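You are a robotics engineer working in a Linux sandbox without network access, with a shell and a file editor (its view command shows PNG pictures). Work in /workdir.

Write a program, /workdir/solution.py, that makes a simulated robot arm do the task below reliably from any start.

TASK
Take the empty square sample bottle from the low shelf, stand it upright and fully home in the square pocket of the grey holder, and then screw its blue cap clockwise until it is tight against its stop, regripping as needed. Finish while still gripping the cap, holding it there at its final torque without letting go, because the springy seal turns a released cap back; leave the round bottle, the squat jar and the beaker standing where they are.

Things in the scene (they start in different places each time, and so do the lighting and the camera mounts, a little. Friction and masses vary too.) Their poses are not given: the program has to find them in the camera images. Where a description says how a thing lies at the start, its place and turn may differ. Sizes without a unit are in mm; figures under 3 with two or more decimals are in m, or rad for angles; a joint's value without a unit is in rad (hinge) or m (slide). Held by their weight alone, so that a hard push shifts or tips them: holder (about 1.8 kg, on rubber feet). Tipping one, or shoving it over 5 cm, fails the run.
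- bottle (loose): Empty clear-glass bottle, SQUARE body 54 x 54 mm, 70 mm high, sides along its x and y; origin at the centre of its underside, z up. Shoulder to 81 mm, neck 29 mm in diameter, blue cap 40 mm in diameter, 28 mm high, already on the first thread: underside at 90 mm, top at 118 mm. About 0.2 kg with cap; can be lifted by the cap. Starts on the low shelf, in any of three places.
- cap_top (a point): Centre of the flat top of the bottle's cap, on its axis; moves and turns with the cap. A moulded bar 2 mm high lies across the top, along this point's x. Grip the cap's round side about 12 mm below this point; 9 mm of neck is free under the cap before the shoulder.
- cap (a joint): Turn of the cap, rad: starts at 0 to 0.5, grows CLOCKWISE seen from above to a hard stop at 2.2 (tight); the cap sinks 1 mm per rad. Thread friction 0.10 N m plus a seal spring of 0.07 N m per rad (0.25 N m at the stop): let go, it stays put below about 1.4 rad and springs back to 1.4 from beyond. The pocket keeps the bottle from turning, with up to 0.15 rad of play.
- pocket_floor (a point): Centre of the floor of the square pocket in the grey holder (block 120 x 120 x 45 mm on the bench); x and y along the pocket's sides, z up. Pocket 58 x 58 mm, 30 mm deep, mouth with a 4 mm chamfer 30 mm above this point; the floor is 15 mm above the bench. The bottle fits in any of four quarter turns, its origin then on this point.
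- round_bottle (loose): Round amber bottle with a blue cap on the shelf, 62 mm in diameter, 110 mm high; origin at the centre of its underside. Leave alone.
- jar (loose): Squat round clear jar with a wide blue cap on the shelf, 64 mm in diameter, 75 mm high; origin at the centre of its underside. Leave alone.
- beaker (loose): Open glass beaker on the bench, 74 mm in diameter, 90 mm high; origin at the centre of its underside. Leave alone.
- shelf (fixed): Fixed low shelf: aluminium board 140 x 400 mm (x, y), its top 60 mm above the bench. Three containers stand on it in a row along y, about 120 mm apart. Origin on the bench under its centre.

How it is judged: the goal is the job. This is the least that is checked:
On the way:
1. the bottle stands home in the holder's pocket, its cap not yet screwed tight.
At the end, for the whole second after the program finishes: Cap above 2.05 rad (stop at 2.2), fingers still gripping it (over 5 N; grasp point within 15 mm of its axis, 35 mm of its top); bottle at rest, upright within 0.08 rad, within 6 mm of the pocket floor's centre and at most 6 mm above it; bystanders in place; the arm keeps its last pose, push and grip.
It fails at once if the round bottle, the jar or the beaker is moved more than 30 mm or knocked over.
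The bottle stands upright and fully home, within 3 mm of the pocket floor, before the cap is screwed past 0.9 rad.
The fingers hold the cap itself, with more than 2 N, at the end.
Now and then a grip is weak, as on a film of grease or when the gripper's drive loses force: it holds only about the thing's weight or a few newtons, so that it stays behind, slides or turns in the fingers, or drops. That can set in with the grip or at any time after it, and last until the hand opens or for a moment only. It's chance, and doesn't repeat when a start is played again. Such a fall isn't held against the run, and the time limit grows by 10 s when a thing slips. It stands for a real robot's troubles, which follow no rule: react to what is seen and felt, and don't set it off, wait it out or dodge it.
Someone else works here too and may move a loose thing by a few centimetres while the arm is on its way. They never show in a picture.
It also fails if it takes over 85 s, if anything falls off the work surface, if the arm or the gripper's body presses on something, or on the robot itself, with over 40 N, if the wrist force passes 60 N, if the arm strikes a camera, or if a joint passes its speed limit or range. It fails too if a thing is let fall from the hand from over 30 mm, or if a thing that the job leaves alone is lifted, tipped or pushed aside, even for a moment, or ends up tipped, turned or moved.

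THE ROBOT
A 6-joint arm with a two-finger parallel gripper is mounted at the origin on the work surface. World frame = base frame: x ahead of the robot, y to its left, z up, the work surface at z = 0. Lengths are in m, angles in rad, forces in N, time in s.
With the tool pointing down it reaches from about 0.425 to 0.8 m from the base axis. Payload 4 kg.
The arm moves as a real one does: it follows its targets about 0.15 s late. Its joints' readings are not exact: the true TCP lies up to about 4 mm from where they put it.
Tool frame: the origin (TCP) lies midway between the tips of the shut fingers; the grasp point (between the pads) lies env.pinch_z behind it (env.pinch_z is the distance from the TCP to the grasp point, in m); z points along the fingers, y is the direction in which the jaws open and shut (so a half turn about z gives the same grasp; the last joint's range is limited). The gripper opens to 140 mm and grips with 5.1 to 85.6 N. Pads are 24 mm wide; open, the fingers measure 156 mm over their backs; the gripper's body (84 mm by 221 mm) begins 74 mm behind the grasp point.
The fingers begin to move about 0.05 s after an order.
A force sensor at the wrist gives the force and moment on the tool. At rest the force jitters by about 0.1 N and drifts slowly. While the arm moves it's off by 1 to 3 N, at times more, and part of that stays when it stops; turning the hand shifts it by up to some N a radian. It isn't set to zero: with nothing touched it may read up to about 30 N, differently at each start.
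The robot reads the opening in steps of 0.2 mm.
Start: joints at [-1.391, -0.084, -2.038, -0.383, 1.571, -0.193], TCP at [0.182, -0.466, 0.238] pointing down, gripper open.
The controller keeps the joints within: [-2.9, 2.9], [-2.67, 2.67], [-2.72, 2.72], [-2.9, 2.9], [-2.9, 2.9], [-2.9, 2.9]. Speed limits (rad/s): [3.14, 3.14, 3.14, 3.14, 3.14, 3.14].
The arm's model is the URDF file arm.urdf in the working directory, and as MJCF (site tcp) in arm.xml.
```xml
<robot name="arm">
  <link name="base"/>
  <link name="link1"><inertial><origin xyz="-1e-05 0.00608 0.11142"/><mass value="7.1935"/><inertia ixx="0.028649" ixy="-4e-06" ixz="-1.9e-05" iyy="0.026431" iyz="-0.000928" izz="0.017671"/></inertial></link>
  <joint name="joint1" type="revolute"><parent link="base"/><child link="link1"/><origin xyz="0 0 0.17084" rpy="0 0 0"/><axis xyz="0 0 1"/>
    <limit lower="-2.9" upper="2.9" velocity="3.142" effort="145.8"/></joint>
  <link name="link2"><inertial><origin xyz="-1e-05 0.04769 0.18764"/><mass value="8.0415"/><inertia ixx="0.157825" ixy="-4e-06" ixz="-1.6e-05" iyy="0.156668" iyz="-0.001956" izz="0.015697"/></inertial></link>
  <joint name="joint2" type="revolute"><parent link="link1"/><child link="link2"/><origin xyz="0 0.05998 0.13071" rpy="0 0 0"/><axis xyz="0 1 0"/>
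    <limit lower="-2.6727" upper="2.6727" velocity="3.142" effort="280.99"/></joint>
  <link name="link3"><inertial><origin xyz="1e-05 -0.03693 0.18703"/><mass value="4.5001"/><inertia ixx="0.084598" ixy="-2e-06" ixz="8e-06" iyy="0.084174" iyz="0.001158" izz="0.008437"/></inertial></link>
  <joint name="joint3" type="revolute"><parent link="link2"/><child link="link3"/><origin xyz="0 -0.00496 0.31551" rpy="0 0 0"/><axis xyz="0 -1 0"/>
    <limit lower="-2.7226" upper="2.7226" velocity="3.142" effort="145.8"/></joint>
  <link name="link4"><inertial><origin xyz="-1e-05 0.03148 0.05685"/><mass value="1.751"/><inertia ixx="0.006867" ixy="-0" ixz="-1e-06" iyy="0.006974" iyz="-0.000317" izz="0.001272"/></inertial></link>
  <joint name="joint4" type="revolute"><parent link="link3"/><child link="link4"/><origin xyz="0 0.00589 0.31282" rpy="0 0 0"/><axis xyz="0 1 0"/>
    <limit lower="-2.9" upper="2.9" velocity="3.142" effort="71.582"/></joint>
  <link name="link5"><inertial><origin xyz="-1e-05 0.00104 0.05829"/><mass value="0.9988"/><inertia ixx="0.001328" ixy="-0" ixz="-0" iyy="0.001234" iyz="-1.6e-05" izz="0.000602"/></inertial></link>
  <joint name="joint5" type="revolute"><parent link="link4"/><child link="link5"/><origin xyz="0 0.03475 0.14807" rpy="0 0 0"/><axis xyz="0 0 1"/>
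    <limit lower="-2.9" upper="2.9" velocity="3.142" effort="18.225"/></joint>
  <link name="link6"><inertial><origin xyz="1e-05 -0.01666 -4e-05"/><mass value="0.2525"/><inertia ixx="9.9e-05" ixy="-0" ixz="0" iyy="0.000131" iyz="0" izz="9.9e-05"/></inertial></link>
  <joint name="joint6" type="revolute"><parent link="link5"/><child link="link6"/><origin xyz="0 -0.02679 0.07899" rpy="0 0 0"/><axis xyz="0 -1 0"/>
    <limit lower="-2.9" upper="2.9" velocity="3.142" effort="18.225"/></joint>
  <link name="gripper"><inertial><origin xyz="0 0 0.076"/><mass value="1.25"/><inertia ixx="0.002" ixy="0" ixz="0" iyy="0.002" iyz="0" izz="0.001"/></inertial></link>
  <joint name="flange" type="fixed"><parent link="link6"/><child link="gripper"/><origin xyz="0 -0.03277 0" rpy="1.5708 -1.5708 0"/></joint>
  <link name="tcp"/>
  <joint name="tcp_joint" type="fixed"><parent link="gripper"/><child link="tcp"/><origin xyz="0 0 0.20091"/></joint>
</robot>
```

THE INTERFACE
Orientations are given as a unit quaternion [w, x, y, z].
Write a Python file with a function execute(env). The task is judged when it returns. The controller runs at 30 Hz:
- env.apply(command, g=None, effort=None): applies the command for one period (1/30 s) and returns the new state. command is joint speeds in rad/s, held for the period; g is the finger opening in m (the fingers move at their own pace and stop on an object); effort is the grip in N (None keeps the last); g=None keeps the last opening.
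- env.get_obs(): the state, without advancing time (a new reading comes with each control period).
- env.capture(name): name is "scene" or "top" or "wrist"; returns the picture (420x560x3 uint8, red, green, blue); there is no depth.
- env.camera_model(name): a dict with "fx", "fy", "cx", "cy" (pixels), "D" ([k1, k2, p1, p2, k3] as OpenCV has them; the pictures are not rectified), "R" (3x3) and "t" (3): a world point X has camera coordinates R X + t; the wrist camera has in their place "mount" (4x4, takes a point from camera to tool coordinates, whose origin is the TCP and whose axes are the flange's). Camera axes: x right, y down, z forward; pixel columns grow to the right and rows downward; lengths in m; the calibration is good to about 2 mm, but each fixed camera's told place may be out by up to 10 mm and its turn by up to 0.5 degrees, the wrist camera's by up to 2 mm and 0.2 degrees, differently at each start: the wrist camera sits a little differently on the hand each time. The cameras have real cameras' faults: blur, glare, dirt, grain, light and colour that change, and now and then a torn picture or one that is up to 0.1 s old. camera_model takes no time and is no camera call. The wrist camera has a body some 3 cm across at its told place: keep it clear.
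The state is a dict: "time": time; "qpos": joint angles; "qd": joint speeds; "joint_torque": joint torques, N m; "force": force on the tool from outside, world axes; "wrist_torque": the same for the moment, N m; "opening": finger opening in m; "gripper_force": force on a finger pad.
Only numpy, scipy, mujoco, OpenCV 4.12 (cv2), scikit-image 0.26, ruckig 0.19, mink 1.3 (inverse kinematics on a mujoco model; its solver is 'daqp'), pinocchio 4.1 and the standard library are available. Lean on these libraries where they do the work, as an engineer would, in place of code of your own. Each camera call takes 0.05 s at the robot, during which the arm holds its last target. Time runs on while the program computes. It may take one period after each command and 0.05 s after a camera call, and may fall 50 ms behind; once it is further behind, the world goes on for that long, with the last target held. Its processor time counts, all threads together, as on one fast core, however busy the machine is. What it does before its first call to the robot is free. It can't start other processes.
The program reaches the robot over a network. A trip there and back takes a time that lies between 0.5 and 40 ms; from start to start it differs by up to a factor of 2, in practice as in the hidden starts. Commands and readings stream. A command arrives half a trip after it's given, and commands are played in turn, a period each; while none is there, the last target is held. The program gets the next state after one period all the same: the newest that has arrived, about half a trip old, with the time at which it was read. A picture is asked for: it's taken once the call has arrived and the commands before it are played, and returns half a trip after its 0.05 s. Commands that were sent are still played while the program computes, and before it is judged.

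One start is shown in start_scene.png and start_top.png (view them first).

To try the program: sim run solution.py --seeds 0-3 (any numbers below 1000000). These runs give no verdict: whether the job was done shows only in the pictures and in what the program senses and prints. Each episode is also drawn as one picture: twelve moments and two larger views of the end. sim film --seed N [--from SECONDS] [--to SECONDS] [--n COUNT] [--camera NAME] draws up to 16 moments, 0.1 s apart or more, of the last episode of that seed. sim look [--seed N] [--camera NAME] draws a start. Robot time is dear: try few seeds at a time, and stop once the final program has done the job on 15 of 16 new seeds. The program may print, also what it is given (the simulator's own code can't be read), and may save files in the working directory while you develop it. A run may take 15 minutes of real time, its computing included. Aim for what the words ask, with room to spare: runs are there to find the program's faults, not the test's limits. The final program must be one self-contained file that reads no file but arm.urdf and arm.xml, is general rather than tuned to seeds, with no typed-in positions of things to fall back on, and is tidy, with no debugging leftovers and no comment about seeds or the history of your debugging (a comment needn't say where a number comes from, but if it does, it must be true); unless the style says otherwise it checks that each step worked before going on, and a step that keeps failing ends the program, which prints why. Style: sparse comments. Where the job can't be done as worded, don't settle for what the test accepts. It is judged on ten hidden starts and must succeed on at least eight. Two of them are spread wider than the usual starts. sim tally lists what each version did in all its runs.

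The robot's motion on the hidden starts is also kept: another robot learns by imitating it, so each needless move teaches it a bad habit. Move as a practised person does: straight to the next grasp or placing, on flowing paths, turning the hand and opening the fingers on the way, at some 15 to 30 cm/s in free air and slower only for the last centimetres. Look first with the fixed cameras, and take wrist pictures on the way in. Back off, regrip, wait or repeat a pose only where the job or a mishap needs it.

View /workdir/start_scene.png

View /workdir/start_top.png

```bash
cd /workdir; ls -la; cat arm.xml; sim --help; sim run --help; sim look --help; nproc
```

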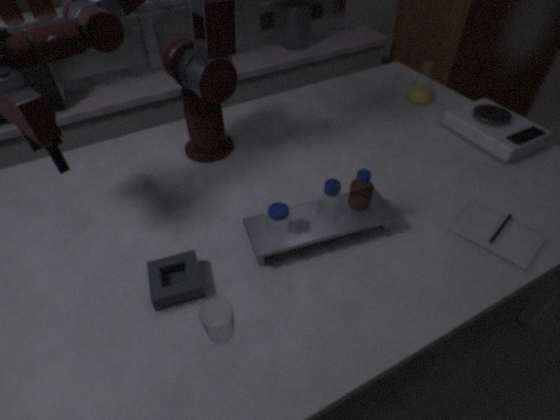

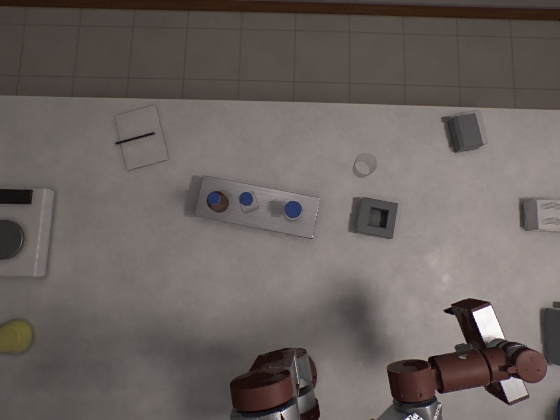

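```text
total 560
drwxr-xr-x  3 agent agent   4096 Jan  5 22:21 .
drwxr-xr-x 23 root  root    4096 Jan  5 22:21 ..
-rw-r--r--  1 agent agent   3069 Jan  1  1970 arm.urdf
-rw-r--r--  1 agent agent   2104 Jan  1  1970 arm.xml
drwxr-xr-x  2 agent agent   4096 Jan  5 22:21 pics
-rw-r--r--  1 agent agent 298638 Jan  1  1970 start_scene.png
-rw-r--r--  1 agent agent 252546 Jan  1  1970 start_top.png
<mujoco model="arm">
  <compiler angle="radian" eulerseq="XYZ"/>
  <worldbody>
    <body name="link1" pos="0 0 0.17084" euler="0 0 0">
      <joint name="joint1" axis="0 0 1" range="-2.9 2.9" armature="2.16"/>
      <inertial pos="-1e-05 0.00608 0.11142" mass="7.1935" fullinertia="0.028649 0.026431 0.017671 -4e-06 -1.9e-05 -0.000928"/>
      <body name="link2" pos="0 0.05998 0.13071" euler="0 0 0">
        <joint name="joint2" axis="0 1 0" range="-2.6727 2.6727" armature="5.34"/>
        <inertial pos="-1e-05 0.04769 0.18764" mass="8.0415" fullinertia="0.157825 0.156668 0.015697 -4e-06 -1.6e-05 -0.001956"/>
        <body name="link3" pos="0 -0.00496 0.31551" euler="0 0 0">
          <joint name="joint3" axis="0 -1 0" range="-2.7226 2.7226" armature="1.9"/>
          <inertial pos="1e-05 -0.03693 0.18703" mass="4.5001" fullinertia="0.084598 0.084174 0.008437 -2e-06 8e-06 0.001158"/>
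          <body name="link4" pos="0 0.00589 0.31282" euler="0 0 0">
            <joint name="joint4" axis="0 1 0" range="-2.9 2.9" armature="0.581"/>
            <inertial pos="-1e-05 0.03148 0.05685" mass="1.751" fullinertia="0.006867 0.006974 0.001272 -0 -1e-06 -0.000317"/>
            <body name="link5" pos="0 0.03475 0.14807" euler="0 0 0">
              <joint name="joint5" axis="0 0 1" range="-2.9 2.9" armature="0.115"/>
              <inertial pos="-1e-05 0.00104 0.05829" mass="0.9988" fullinertia="0.001328 0.001234 0.000602 -0 -0 -1.6e-05"/>
              <body name="link6" pos="0 -0.02679 0.07899" euler="0 0 0">
                <joint name="joint6" axis="0 -1 0" range="-2.9 2.9" armature="0.103"/>
                <inertial pos="1e-05 -0.01666 -4e-05" mass="0.2525" fullinertia="9.9e-05 0.000131 9.9e-05 -0 0 0"/>
                <body name="gripper" pos="0 -0.03277 0" euler="1.5708 -1.5708 0">
                  <inertial pos="0 0 0.076" mass="1.25" diaginertia="0.002 0.002 0.001"/>
                  <site name="tcp" pos="0 0 0.20091"/>
                </body>
              </body>
            </body>
          </body>
        </body>
      </body>
    </body>
  </worldbody>
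</mujoco>usage: sim [-h] {run,look,film,tally} ...

positional arguments:
  {run,look,film,tally}

options:
  -h, --help            show this help message and exit
usage: sim run [-h] [--seeds SEEDS] [--film] program

positional arguments:
  program

options:
  -h, --help     show this help message and exit
  --seeds SEEDS
  --film
usage: sim look [-h] [--seed SEED] [--camera CAMERA]

options:
  -h, --help       show this help message and exit
  --seed SEED
  --camera CAMERA
4
```

```bash
cd /workdir; mkdir -p data; cat > probe.py <<'E'
import numpy as np, pickle, time, os
def execute(env):
    d={'pinch':env.pinch_z,'obs':env.get_obs()}
    for n in ('scene','top','wrist'):
        d[n+'_m']=env.camera_model(n)
        d[n]=[env.capture(n) for _ in range(3 if n!='wrist' else 1)]
    print({k:v for k,v in d.items() if k not in('scene','top','wrist')})
    print([a for a in dir(env) if not a.startswith('_')], env.get_obs()['time'])
    pickle.dump(d,open('data/start_%d.pkl'%(time.time()*1e3),'wb'))
E
time sim run probe.py --seeds 0-1; ls data pics; sim look --seed 2; sim film --help
```

```text
seed 0: ran (1.66 s)
  peaks (forces smoothed over 0.04 s; joint_speed as a share of its limit): {'wrist_N': 0.11, 'joint_speed': 0.0}
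  printed:
    {'pinch': 0.0115, 'obs': {'time': 0.0, 'qpos': array([-1.3904847 , -0.08373433, -2.04718247, -0.37859037,  1.57082   ,
           -0.19253163]), 'qd': array([-0.00135076, -0.00023931, -0.00050958, -0.00150597, -0.00201457,
            0.00014668]), 'joint_torque': array([ 2.40369356e-02, -2.63563367e+01,  2.57246717e+01, -6.08691363e+00,
           -6.55604578e-03,  1.06279887e-02]), 'force': array([  4.09775234,   7.83423513, -13.11968686]), 'wrist_torque': array([ 0.24753023, -0.01588273,  0.06889311]), 'gripper_force': 0.0, 'opening': 0.140399}, 'scene_m': {'fx': 376.075, 'fy': 375.90000000000003, 'cx': 280.375, 'cy': 209.85, 'D': array([-0.028 ,  0.0185,  0.    ,  0.    ,  0.    ]), 'R': array([[ 0.4669119 ,  0.88428928,  0.0050745 ],
           [ 0.61486296, -0.32051767, -0.72056364],
           [-0.63556023,  0.33955986, -0.69337024]]), 't': array([-0.26474166, -0.21314633,  1.38780157])}, 'top_m': {'fx': 377.475, 'fy': 377.06666666666666, 'cx': 287.94083333333333, 'cy': 210.02499999999998, 'D': array([-5.457e-02,  6.415e-02,  2.800e-04, -1.000e-05, -2.073e-02]), 'R': array([[-0.01017626, -0.99994708,  0.00151075],
           [-0.99243092,  0.00991484, -0.12240326],
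           [ 0.12238181, -0.00274493, -0.9924793 ]]), 't': array([0.02090468, 0.53427536, 1.23373162])}, 'wrist_m': {'fx': 342.46625, 'fy': 341.97625, 'cx': 279.59625, 'cy': 205.88625000000002, 'D': array([-5.494e-02,  6.203e-02,  2.200e-04, -4.000e-05, -2.105e-02]), 'mount': array([[-9.15995362e-04, -9.66578395e-01, -2.56369592e-01,
             7.78411462e-02],
           [ 9.99999064e-01, -6.24882056e-04, -1.21698134e-03,
            -2.66637354e-03],
           [ 1.01610711e-03, -2.56370467e-01,  9.66578063e-01,
            -1.80435488e-01],
           [ 0.00000000e+00,  0.00000000e+00,  0.00000000e+00,
             1.00000000e+00]])}}
    ['IKError', 'apply', 'camera_model', 'capture', 'get_obs', 'pinch_z'] 0.3583
seed 1: ran (1.67 s)
  peaks (forces smoothed over 0.04 s; joint_speed as a share of its limit): {'wrist_N': 0.11, 'joint_speed': 0.0}
  printed:
    {'pinch': 0.0115, 'obs': {'time': 0.0, 'qpos': array([-1.39047024, -0.08372108, -2.04720264, -0.37860476,  1.57082408,
           -0.19249338]), 'qd': array([-0.00183435,  0.00010158, -0.00040644, -0.00124403, -0.0006689 ,
            0.00075686]), 'joint_torque': array([ 2.97003029e-02, -2.63905830e+01,  2.57375975e+01, -6.08303519e+00,
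            2.23032134e-02,  2.45016896e-02]), 'force': array([ 1.1551419 , -7.49829718, -3.38388981]), 'wrist_torque': array([0.02529551, 0.00491034, 0.01300037]), 'gripper_force': 0.0, 'opening': 0.140399}, 'scene_m': {'fx': 376.075, 'fy': 375.90000000000003, 'cx': 280.375, 'cy': 209.85, 'D': array([-0.028 ,  0.0185,  0.    ,  0.    ,  0.    ]), 'R': array([[ 0.49312688,  0.86990423,  0.00961822],
           [ 0.58566839, -0.32378483, -0.74307195],
           [-0.6432872 ,  0.37206183, -0.66914242]]), 't': array([-0.28682796, -0.20329303,  1.36908882])}, 'top_m': {'fx': 377.475, 'fy': 377.06666666666666, 'cx': 287.94083333333333, 'cy': 210.02499999999998, 'D': array([-5.457e-02,  6.415e-02,  2.800e-04, -1.000e-05, -2.073e-02]), 'R': array([[-0.01988597, -0.99978332, -0.00615281],
           [-0.9911055 ,  0.02052255, -0.13148652],
           [ 0.1315843 ,  0.00348335, -0.99129886]]), 't': array([0.046214  , 0.52513675, 1.24923903])}, 'wrist_m': {'fx': 342.46625, 'fy': 341.97625, 'cx': 279.59625, 'cy': 205.88625000000002, 'D': array([-5.494e-02,  6.203e-02,  2.200e-04, -4.000e-05, -2.105e-02]), 'mount': array([[-9.15995362e-04, -9.66578395e-01, -2.56369592e-01,
             7.78412518e-02],
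           [ 9.99999064e-01, -6.24882056e-04, -1.21698134e-03,
            -2.66730476e-03],
           [ 1.01610711e-03, -2.56370467e-01,  9.66578063e-01,
            -1.80436639e-01],
           [ 0.00000000e+00,  0.00000000e+00,  0.00000000e+00,
             1.00000000e+00]])}}
    ['IKError', 'apply', 'camera_model', 'capture', 'get_obs', 'pinch_z'] 0.3667
2 run
data:
start_1799187878508.pkl
start_1799187878550.pkl

pics:
picture: /workdir/pics/look_1.png
usage: sim film [-h] [--seed SEED] [--from START] [--to STOP] [--n N]
                [--camera CAMERA]

options:
  -h, --help       show this help message and exit
  --seed SEED
  --from START
  --to STOP
  --n N
  --camera CAMERA

real	0m5.247s
user	0m0.026s
sys	0m0.010s
```

```bash
cd /workdir; rm data/*; cat > probe.py <<'E'
import numpy as np, pickle, time, os
def execute(env):
    d={'pinch':env.pinch_z,'obs':env.get_obs()}
    for n in ('scene','top','wrist'):
        d[n+'_m']=env.camera_model(n)
        d[n]=[env.capture(n) for _ in range(3 if n!='wrist' else 1)]
    f='data/start_%d.pkl'%(abs(d['obs']['force'][0])*1e6)
    print(f)
    pickle.dump(d,open(f,'wb'))
E
sim run probe.py --seeds 0-23 > log.txt; python3 - <<'E'
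import re,os,pickle,cv2,numpy as np
t=open('log.txt').read()
for s,f in re.findall(r'seed (\d+):.*?(data/start_\d+.pkl)',t,re.S): os.rename(f,f'data/s{s}.pkl')
for c in ('top','scene'):
  for k in range(2):
    ims=[pickle.load(open(f'data/s{i}.pkl','rb'))[c][0] for i in range(12*k,12*k+12)]
    cv2.imwrite(f'pics/m_{c}{k}.png',np.vstack([np.hstack(ims[i:i+3]) for i in range(0,12,3)])[...,::-1])
cv2.imwrite('pics/w.png',pickle.load(open(f'data/s0.pkl','rb'))['wrist'][0][...,::-1])
E
```

View /workdir/pics/m_top0.png

View /workdir/pics/m_top1.png

View /workdir/pics/m_scene0.png

View /workdir/pics/w.png

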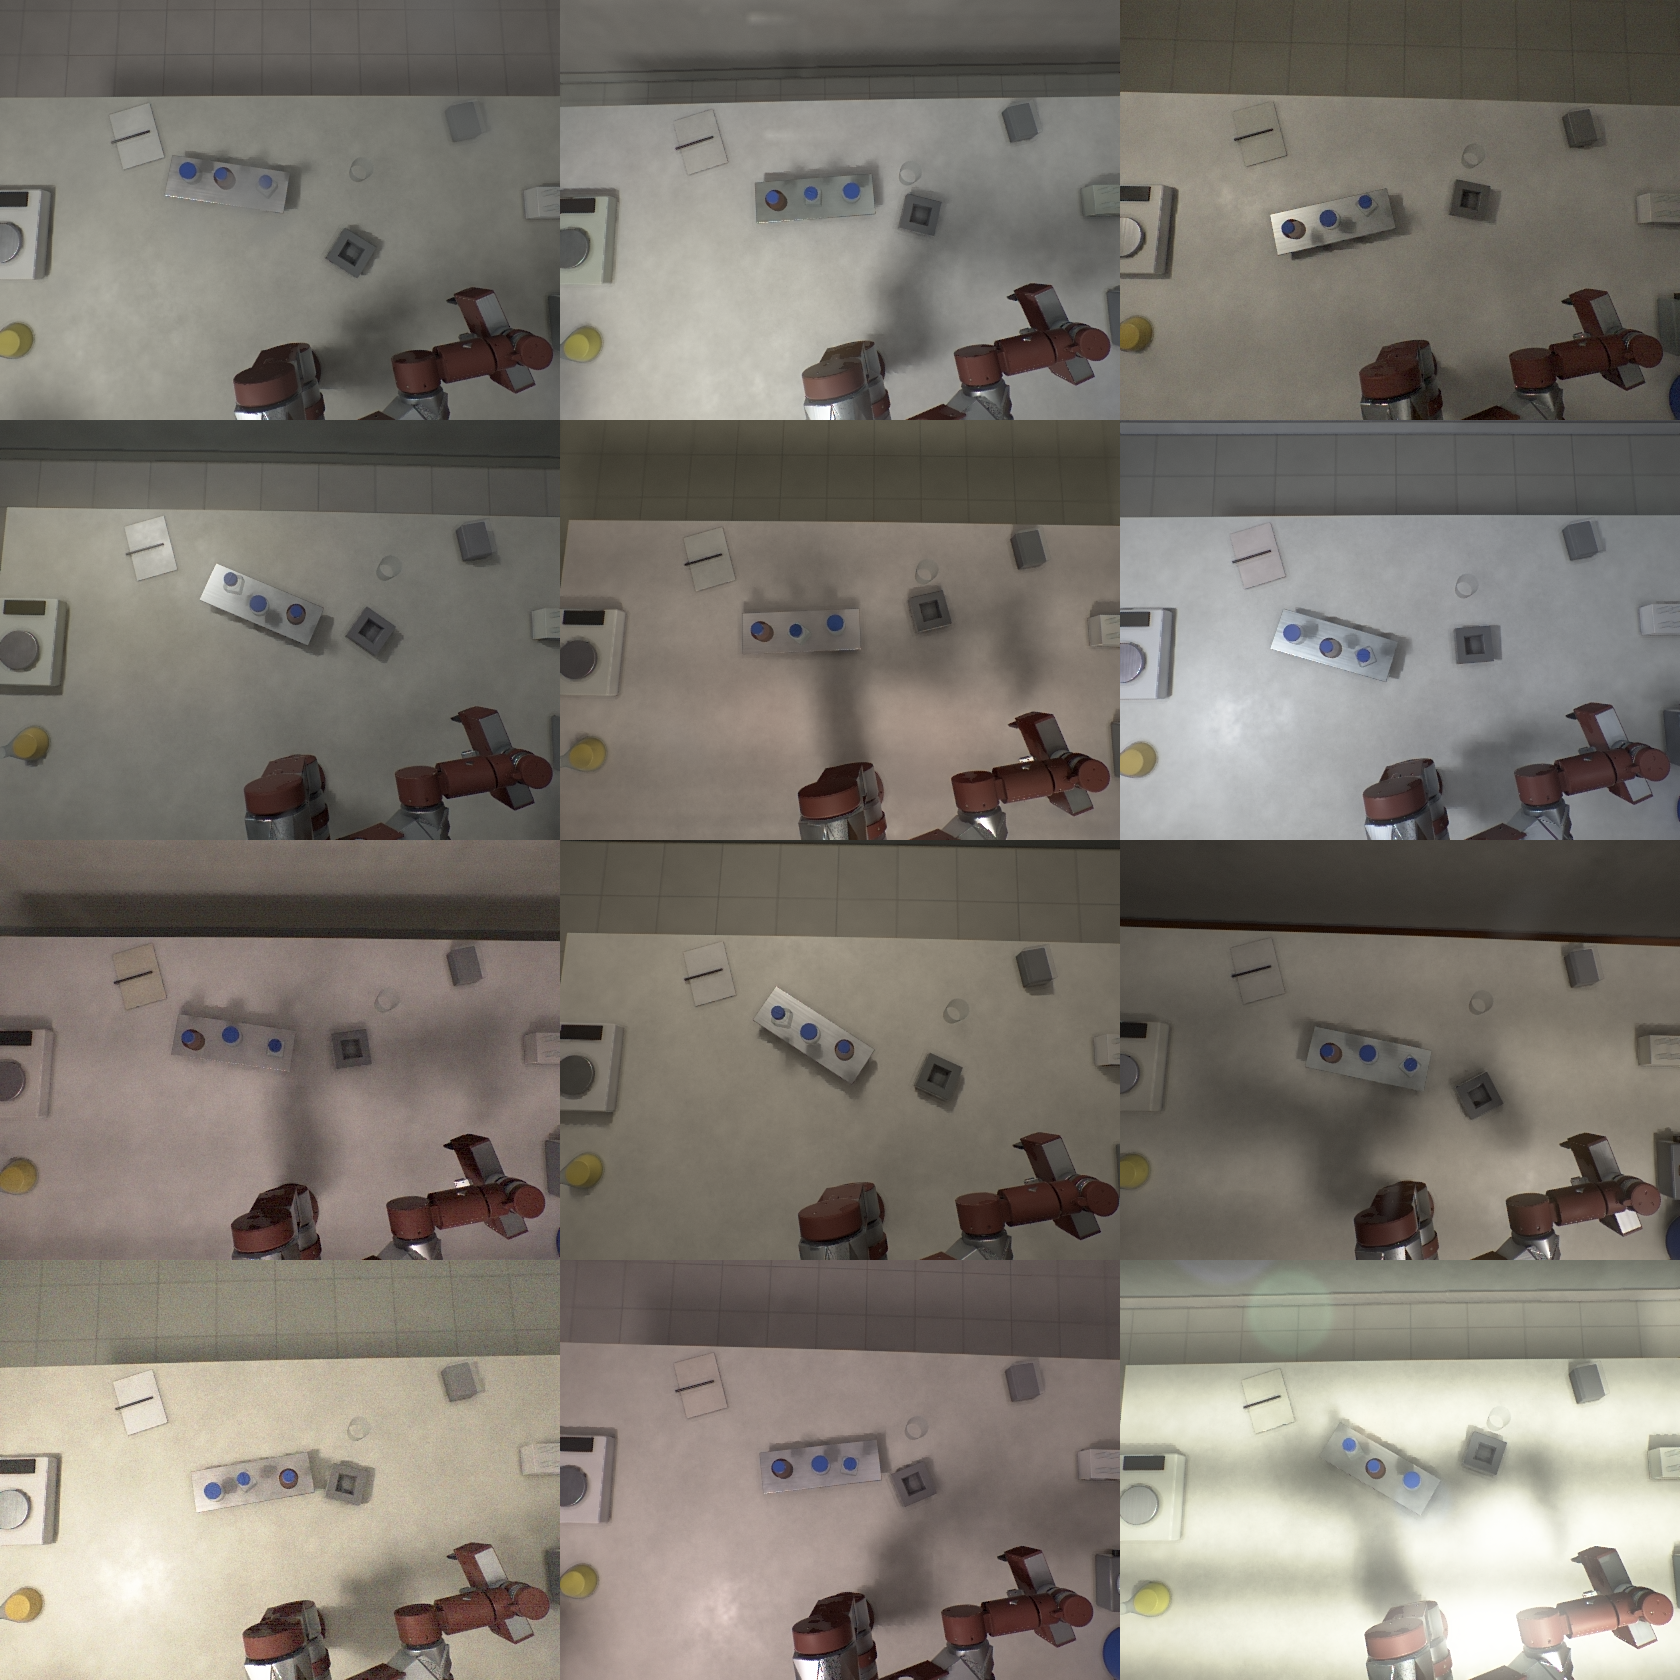

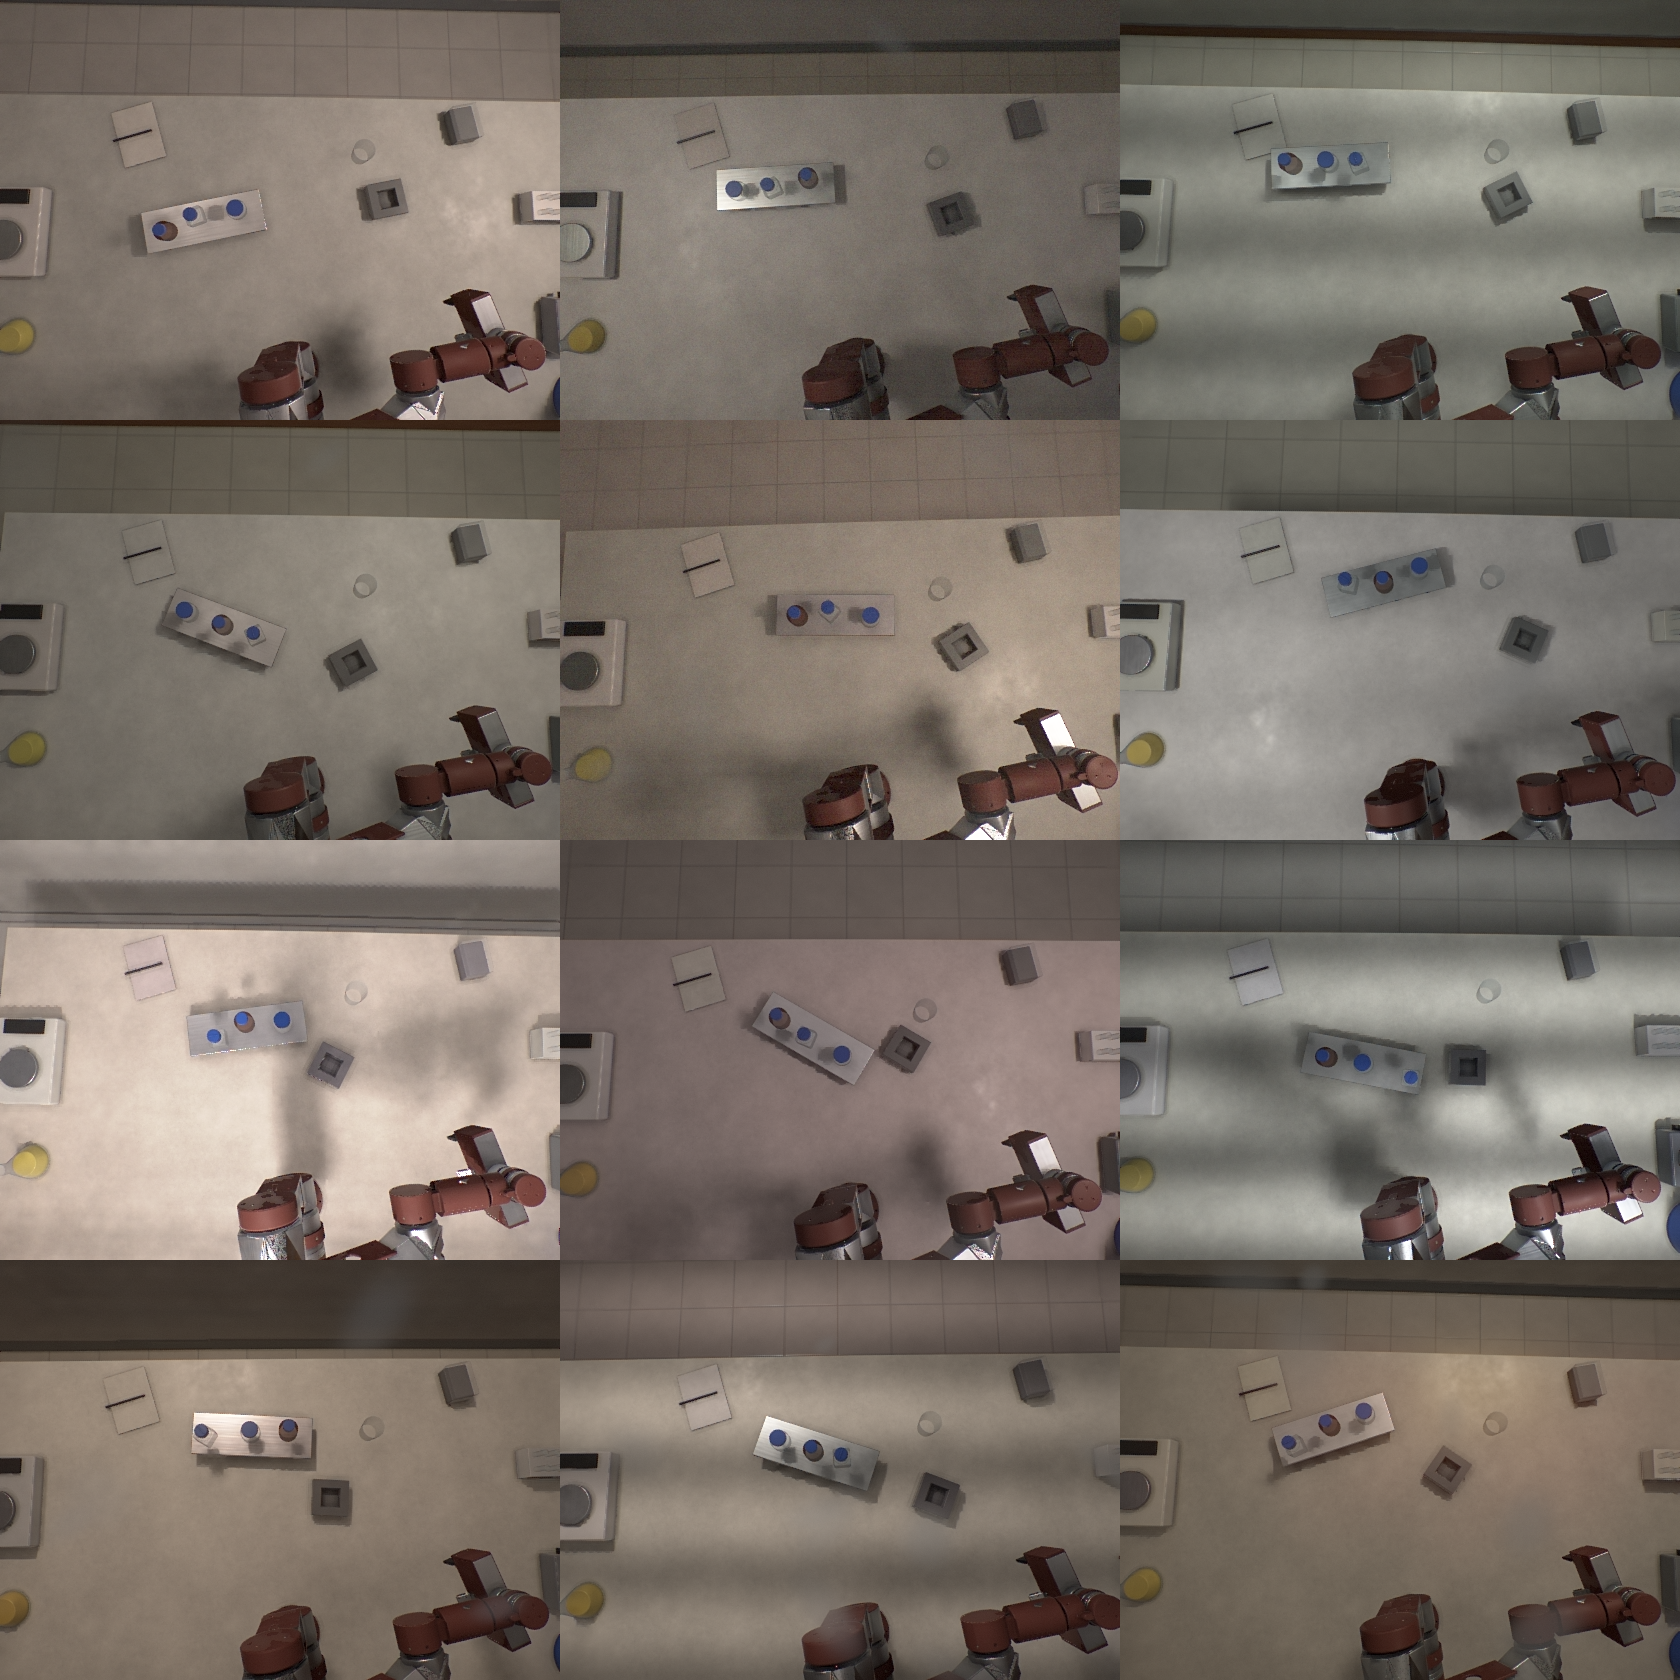

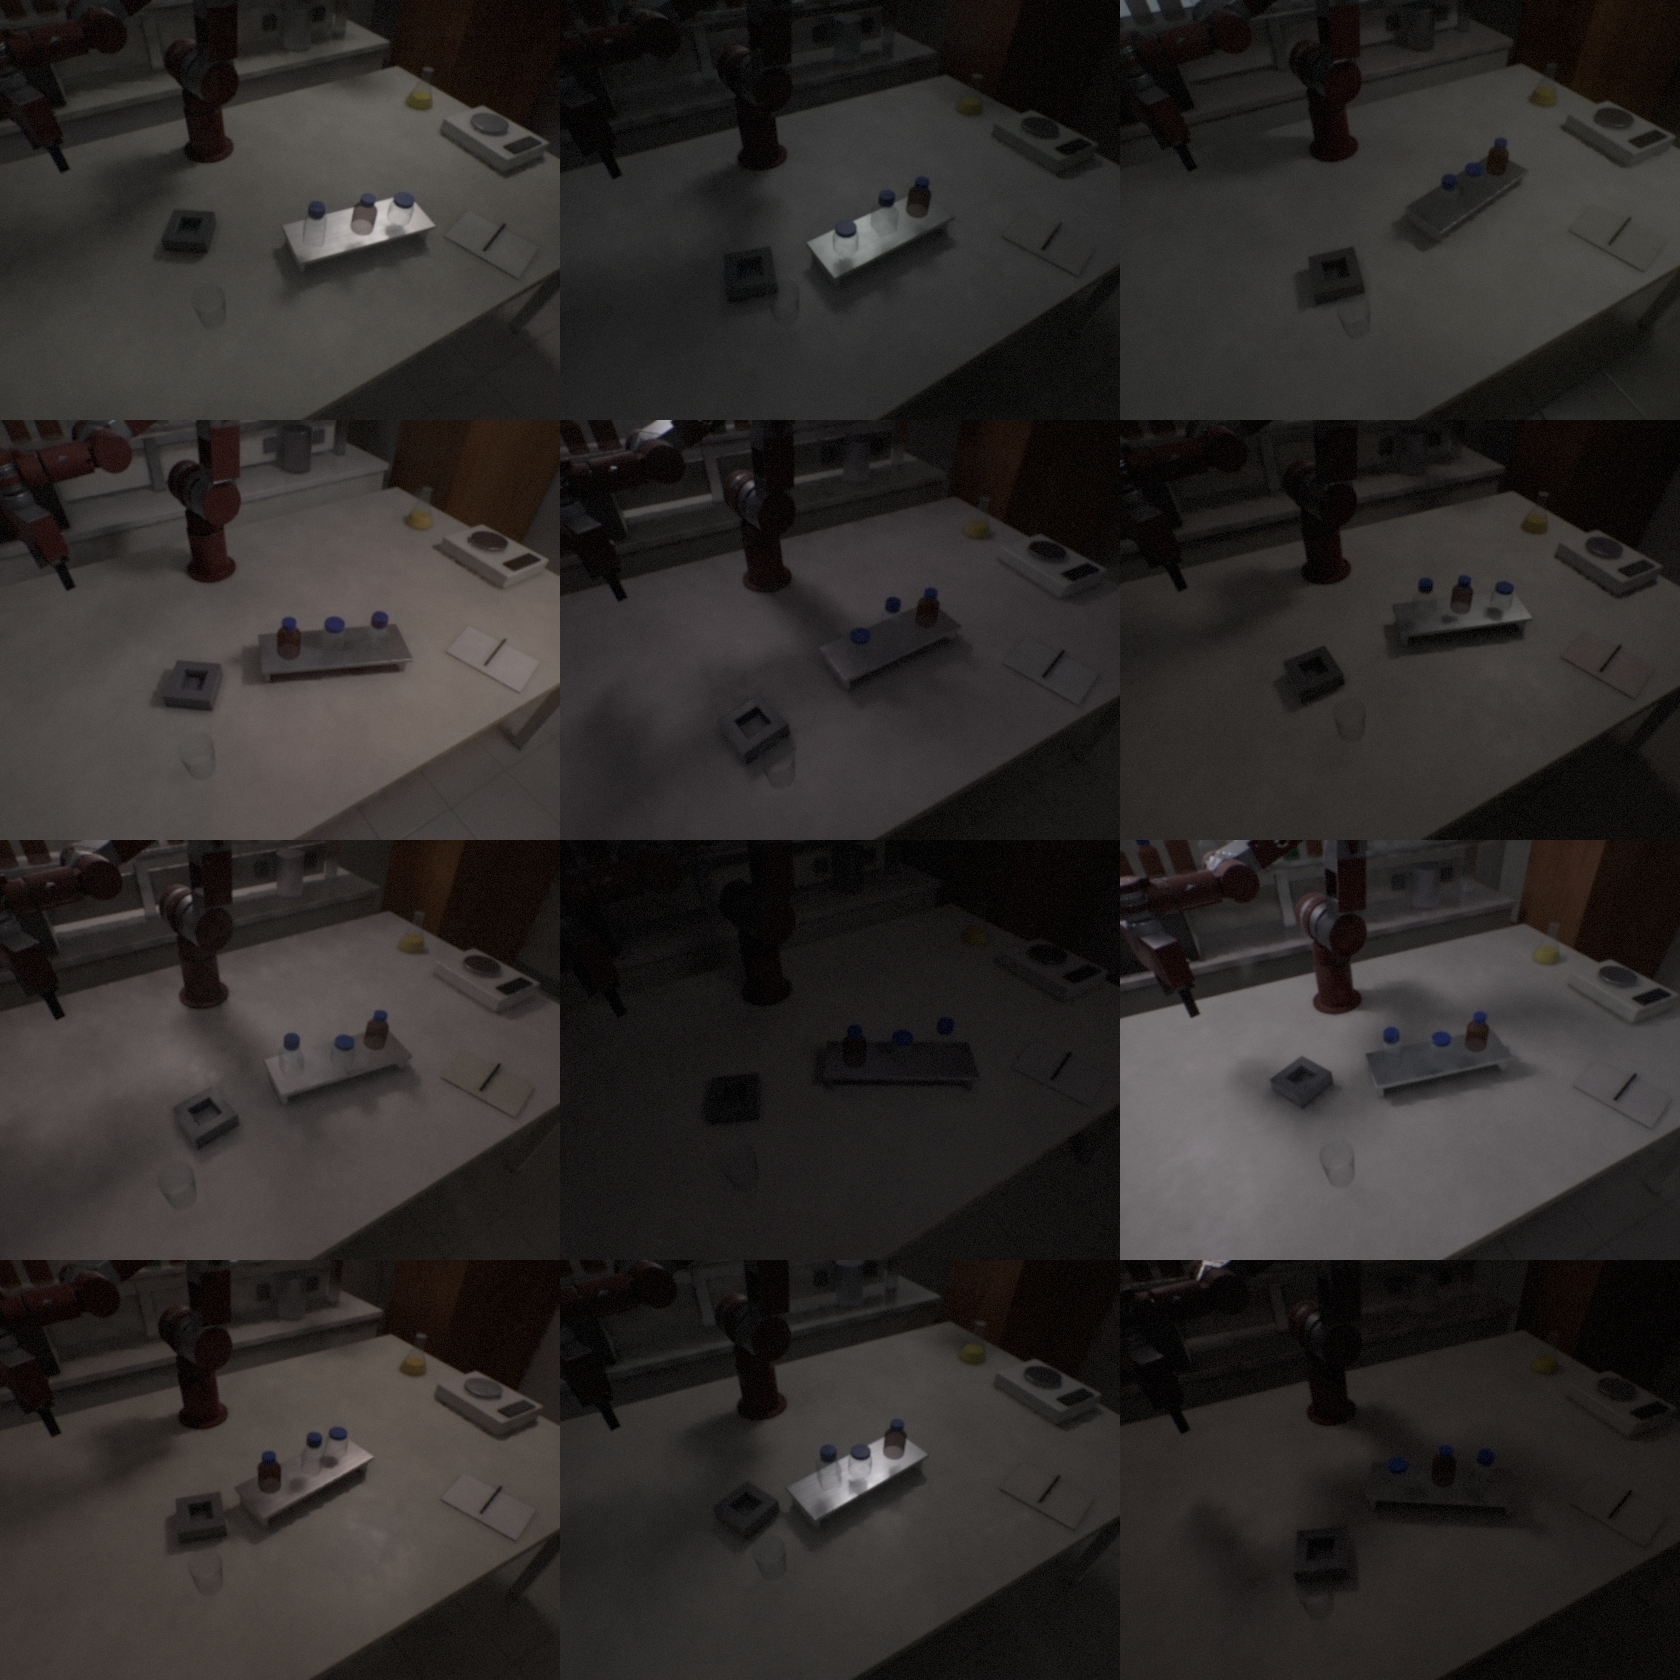

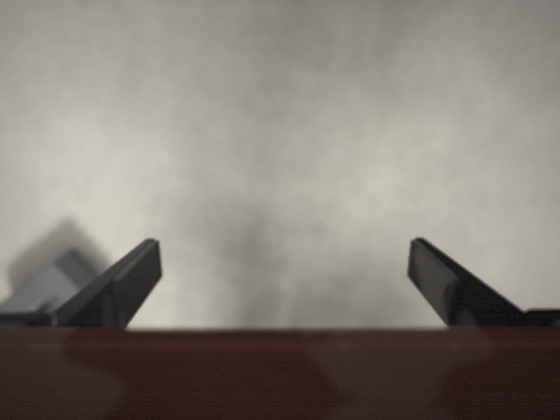

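```bash
cd /workdir; python3 - <<'E'
import mujoco,numpy as np,pickle,cv2
np.set_printoptions(precision=4,suppress=True)
m=mujoco.MjModel.from_xml_path('arm.xml');d=mujoco.MjData(m)
for q in ([-1.391, -0.084, -2.038, -0.383, 1.571, -0.193],[0, -0.084, -2.038, -0.383, 1.571, 0],[0, -0.084, -2.038, -0.383, 1.571, 1]):
    d.qpos[:]=q;mujoco.mj_forward(m,d);print(d.site_xpos,d.site_xmat.reshape(3,3),d.xpos,sep='\n')
T=[]
for i in range(24):
    D=pickle.load(open(f'data/s{i}.pkl','rb'));im=D['top'][0]
    T.append(cv2.resize(im[130:290,130:420],None,fx=2,fy=2,interpolation=cv2.INTER_CUBIC))
    if i<3:
        for c in('top_m','scene_m'):print(-D[c]['R'].T@D[c]['t'])
cv2.imwrite('pics/a.png',np.vstack([np.hstack(T[i:i+3]) for i in range(0,12,3)])[...,::-1])
E
```

View /workdir/pics/a.png

```text
[[ 0.1819 -0.4656  0.2385]]
[[ 0.3642 -0.9313  0.0002]
 [-0.9313 -0.3642  0.0002]
 [-0.0002 -0.0002 -1.    ]]
[[ 0.      0.      0.    ]
 [ 0.      0.      0.1708]
 [ 0.059   0.0107  0.3015]
 [ 0.0494  0.0359  0.6159]
 [ 0.1071 -0.2485  0.499 ]
 [ 0.1677 -0.388   0.499 ]
 [ 0.1819 -0.4657  0.4721]
 [ 0.1819 -0.4657  0.4394]]
[[0.4907 0.0957 0.2385]]
[[ 1.     -0.     -0.0002]
 [-0.     -1.      0.0002]
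 [-0.0002 -0.0002 -1.    ]]
[[ 0.      0.      0.    ]
 [ 0.      0.      0.1708]
 [ 0.      0.06    0.3015]
 [-0.0265  0.055   0.6159]
 [ 0.2637  0.0609  0.499 ]
 [ 0.4117  0.0957  0.499 ]
 [ 0.4907  0.0957  0.4721]
 [ 0.4907  0.0957  0.4394]]
[[0.4907 0.0957 0.2385]]
[[ 0.5403 -0.8415 -0.0002]
 [-0.8415 -0.5403  0.0002]
 [-0.0003  0.0001 -1.    ]]
[[ 0.      0.      0.    ]
 [ 0.      0.      0.1708]
 [ 0.      0.06    0.3015]
 [-0.0265  0.055   0.6159]
 [ 0.2637  0.0609  0.499 ]
 [ 0.4117  0.0957  0.499 ]
 [ 0.4907  0.0957  0.4721]
 [ 0.4907  0.0957  0.4394]]
[0.3795 0.019  1.2898]
[ 1.1367 -0.3055  0.81  ]
[0.357  0.0311 1.3077]
[ 1.1412 -0.3257  0.7678]
[0.3719 0.0461 1.3175]
[ 1.1547 -0.2961  0.7918]
```

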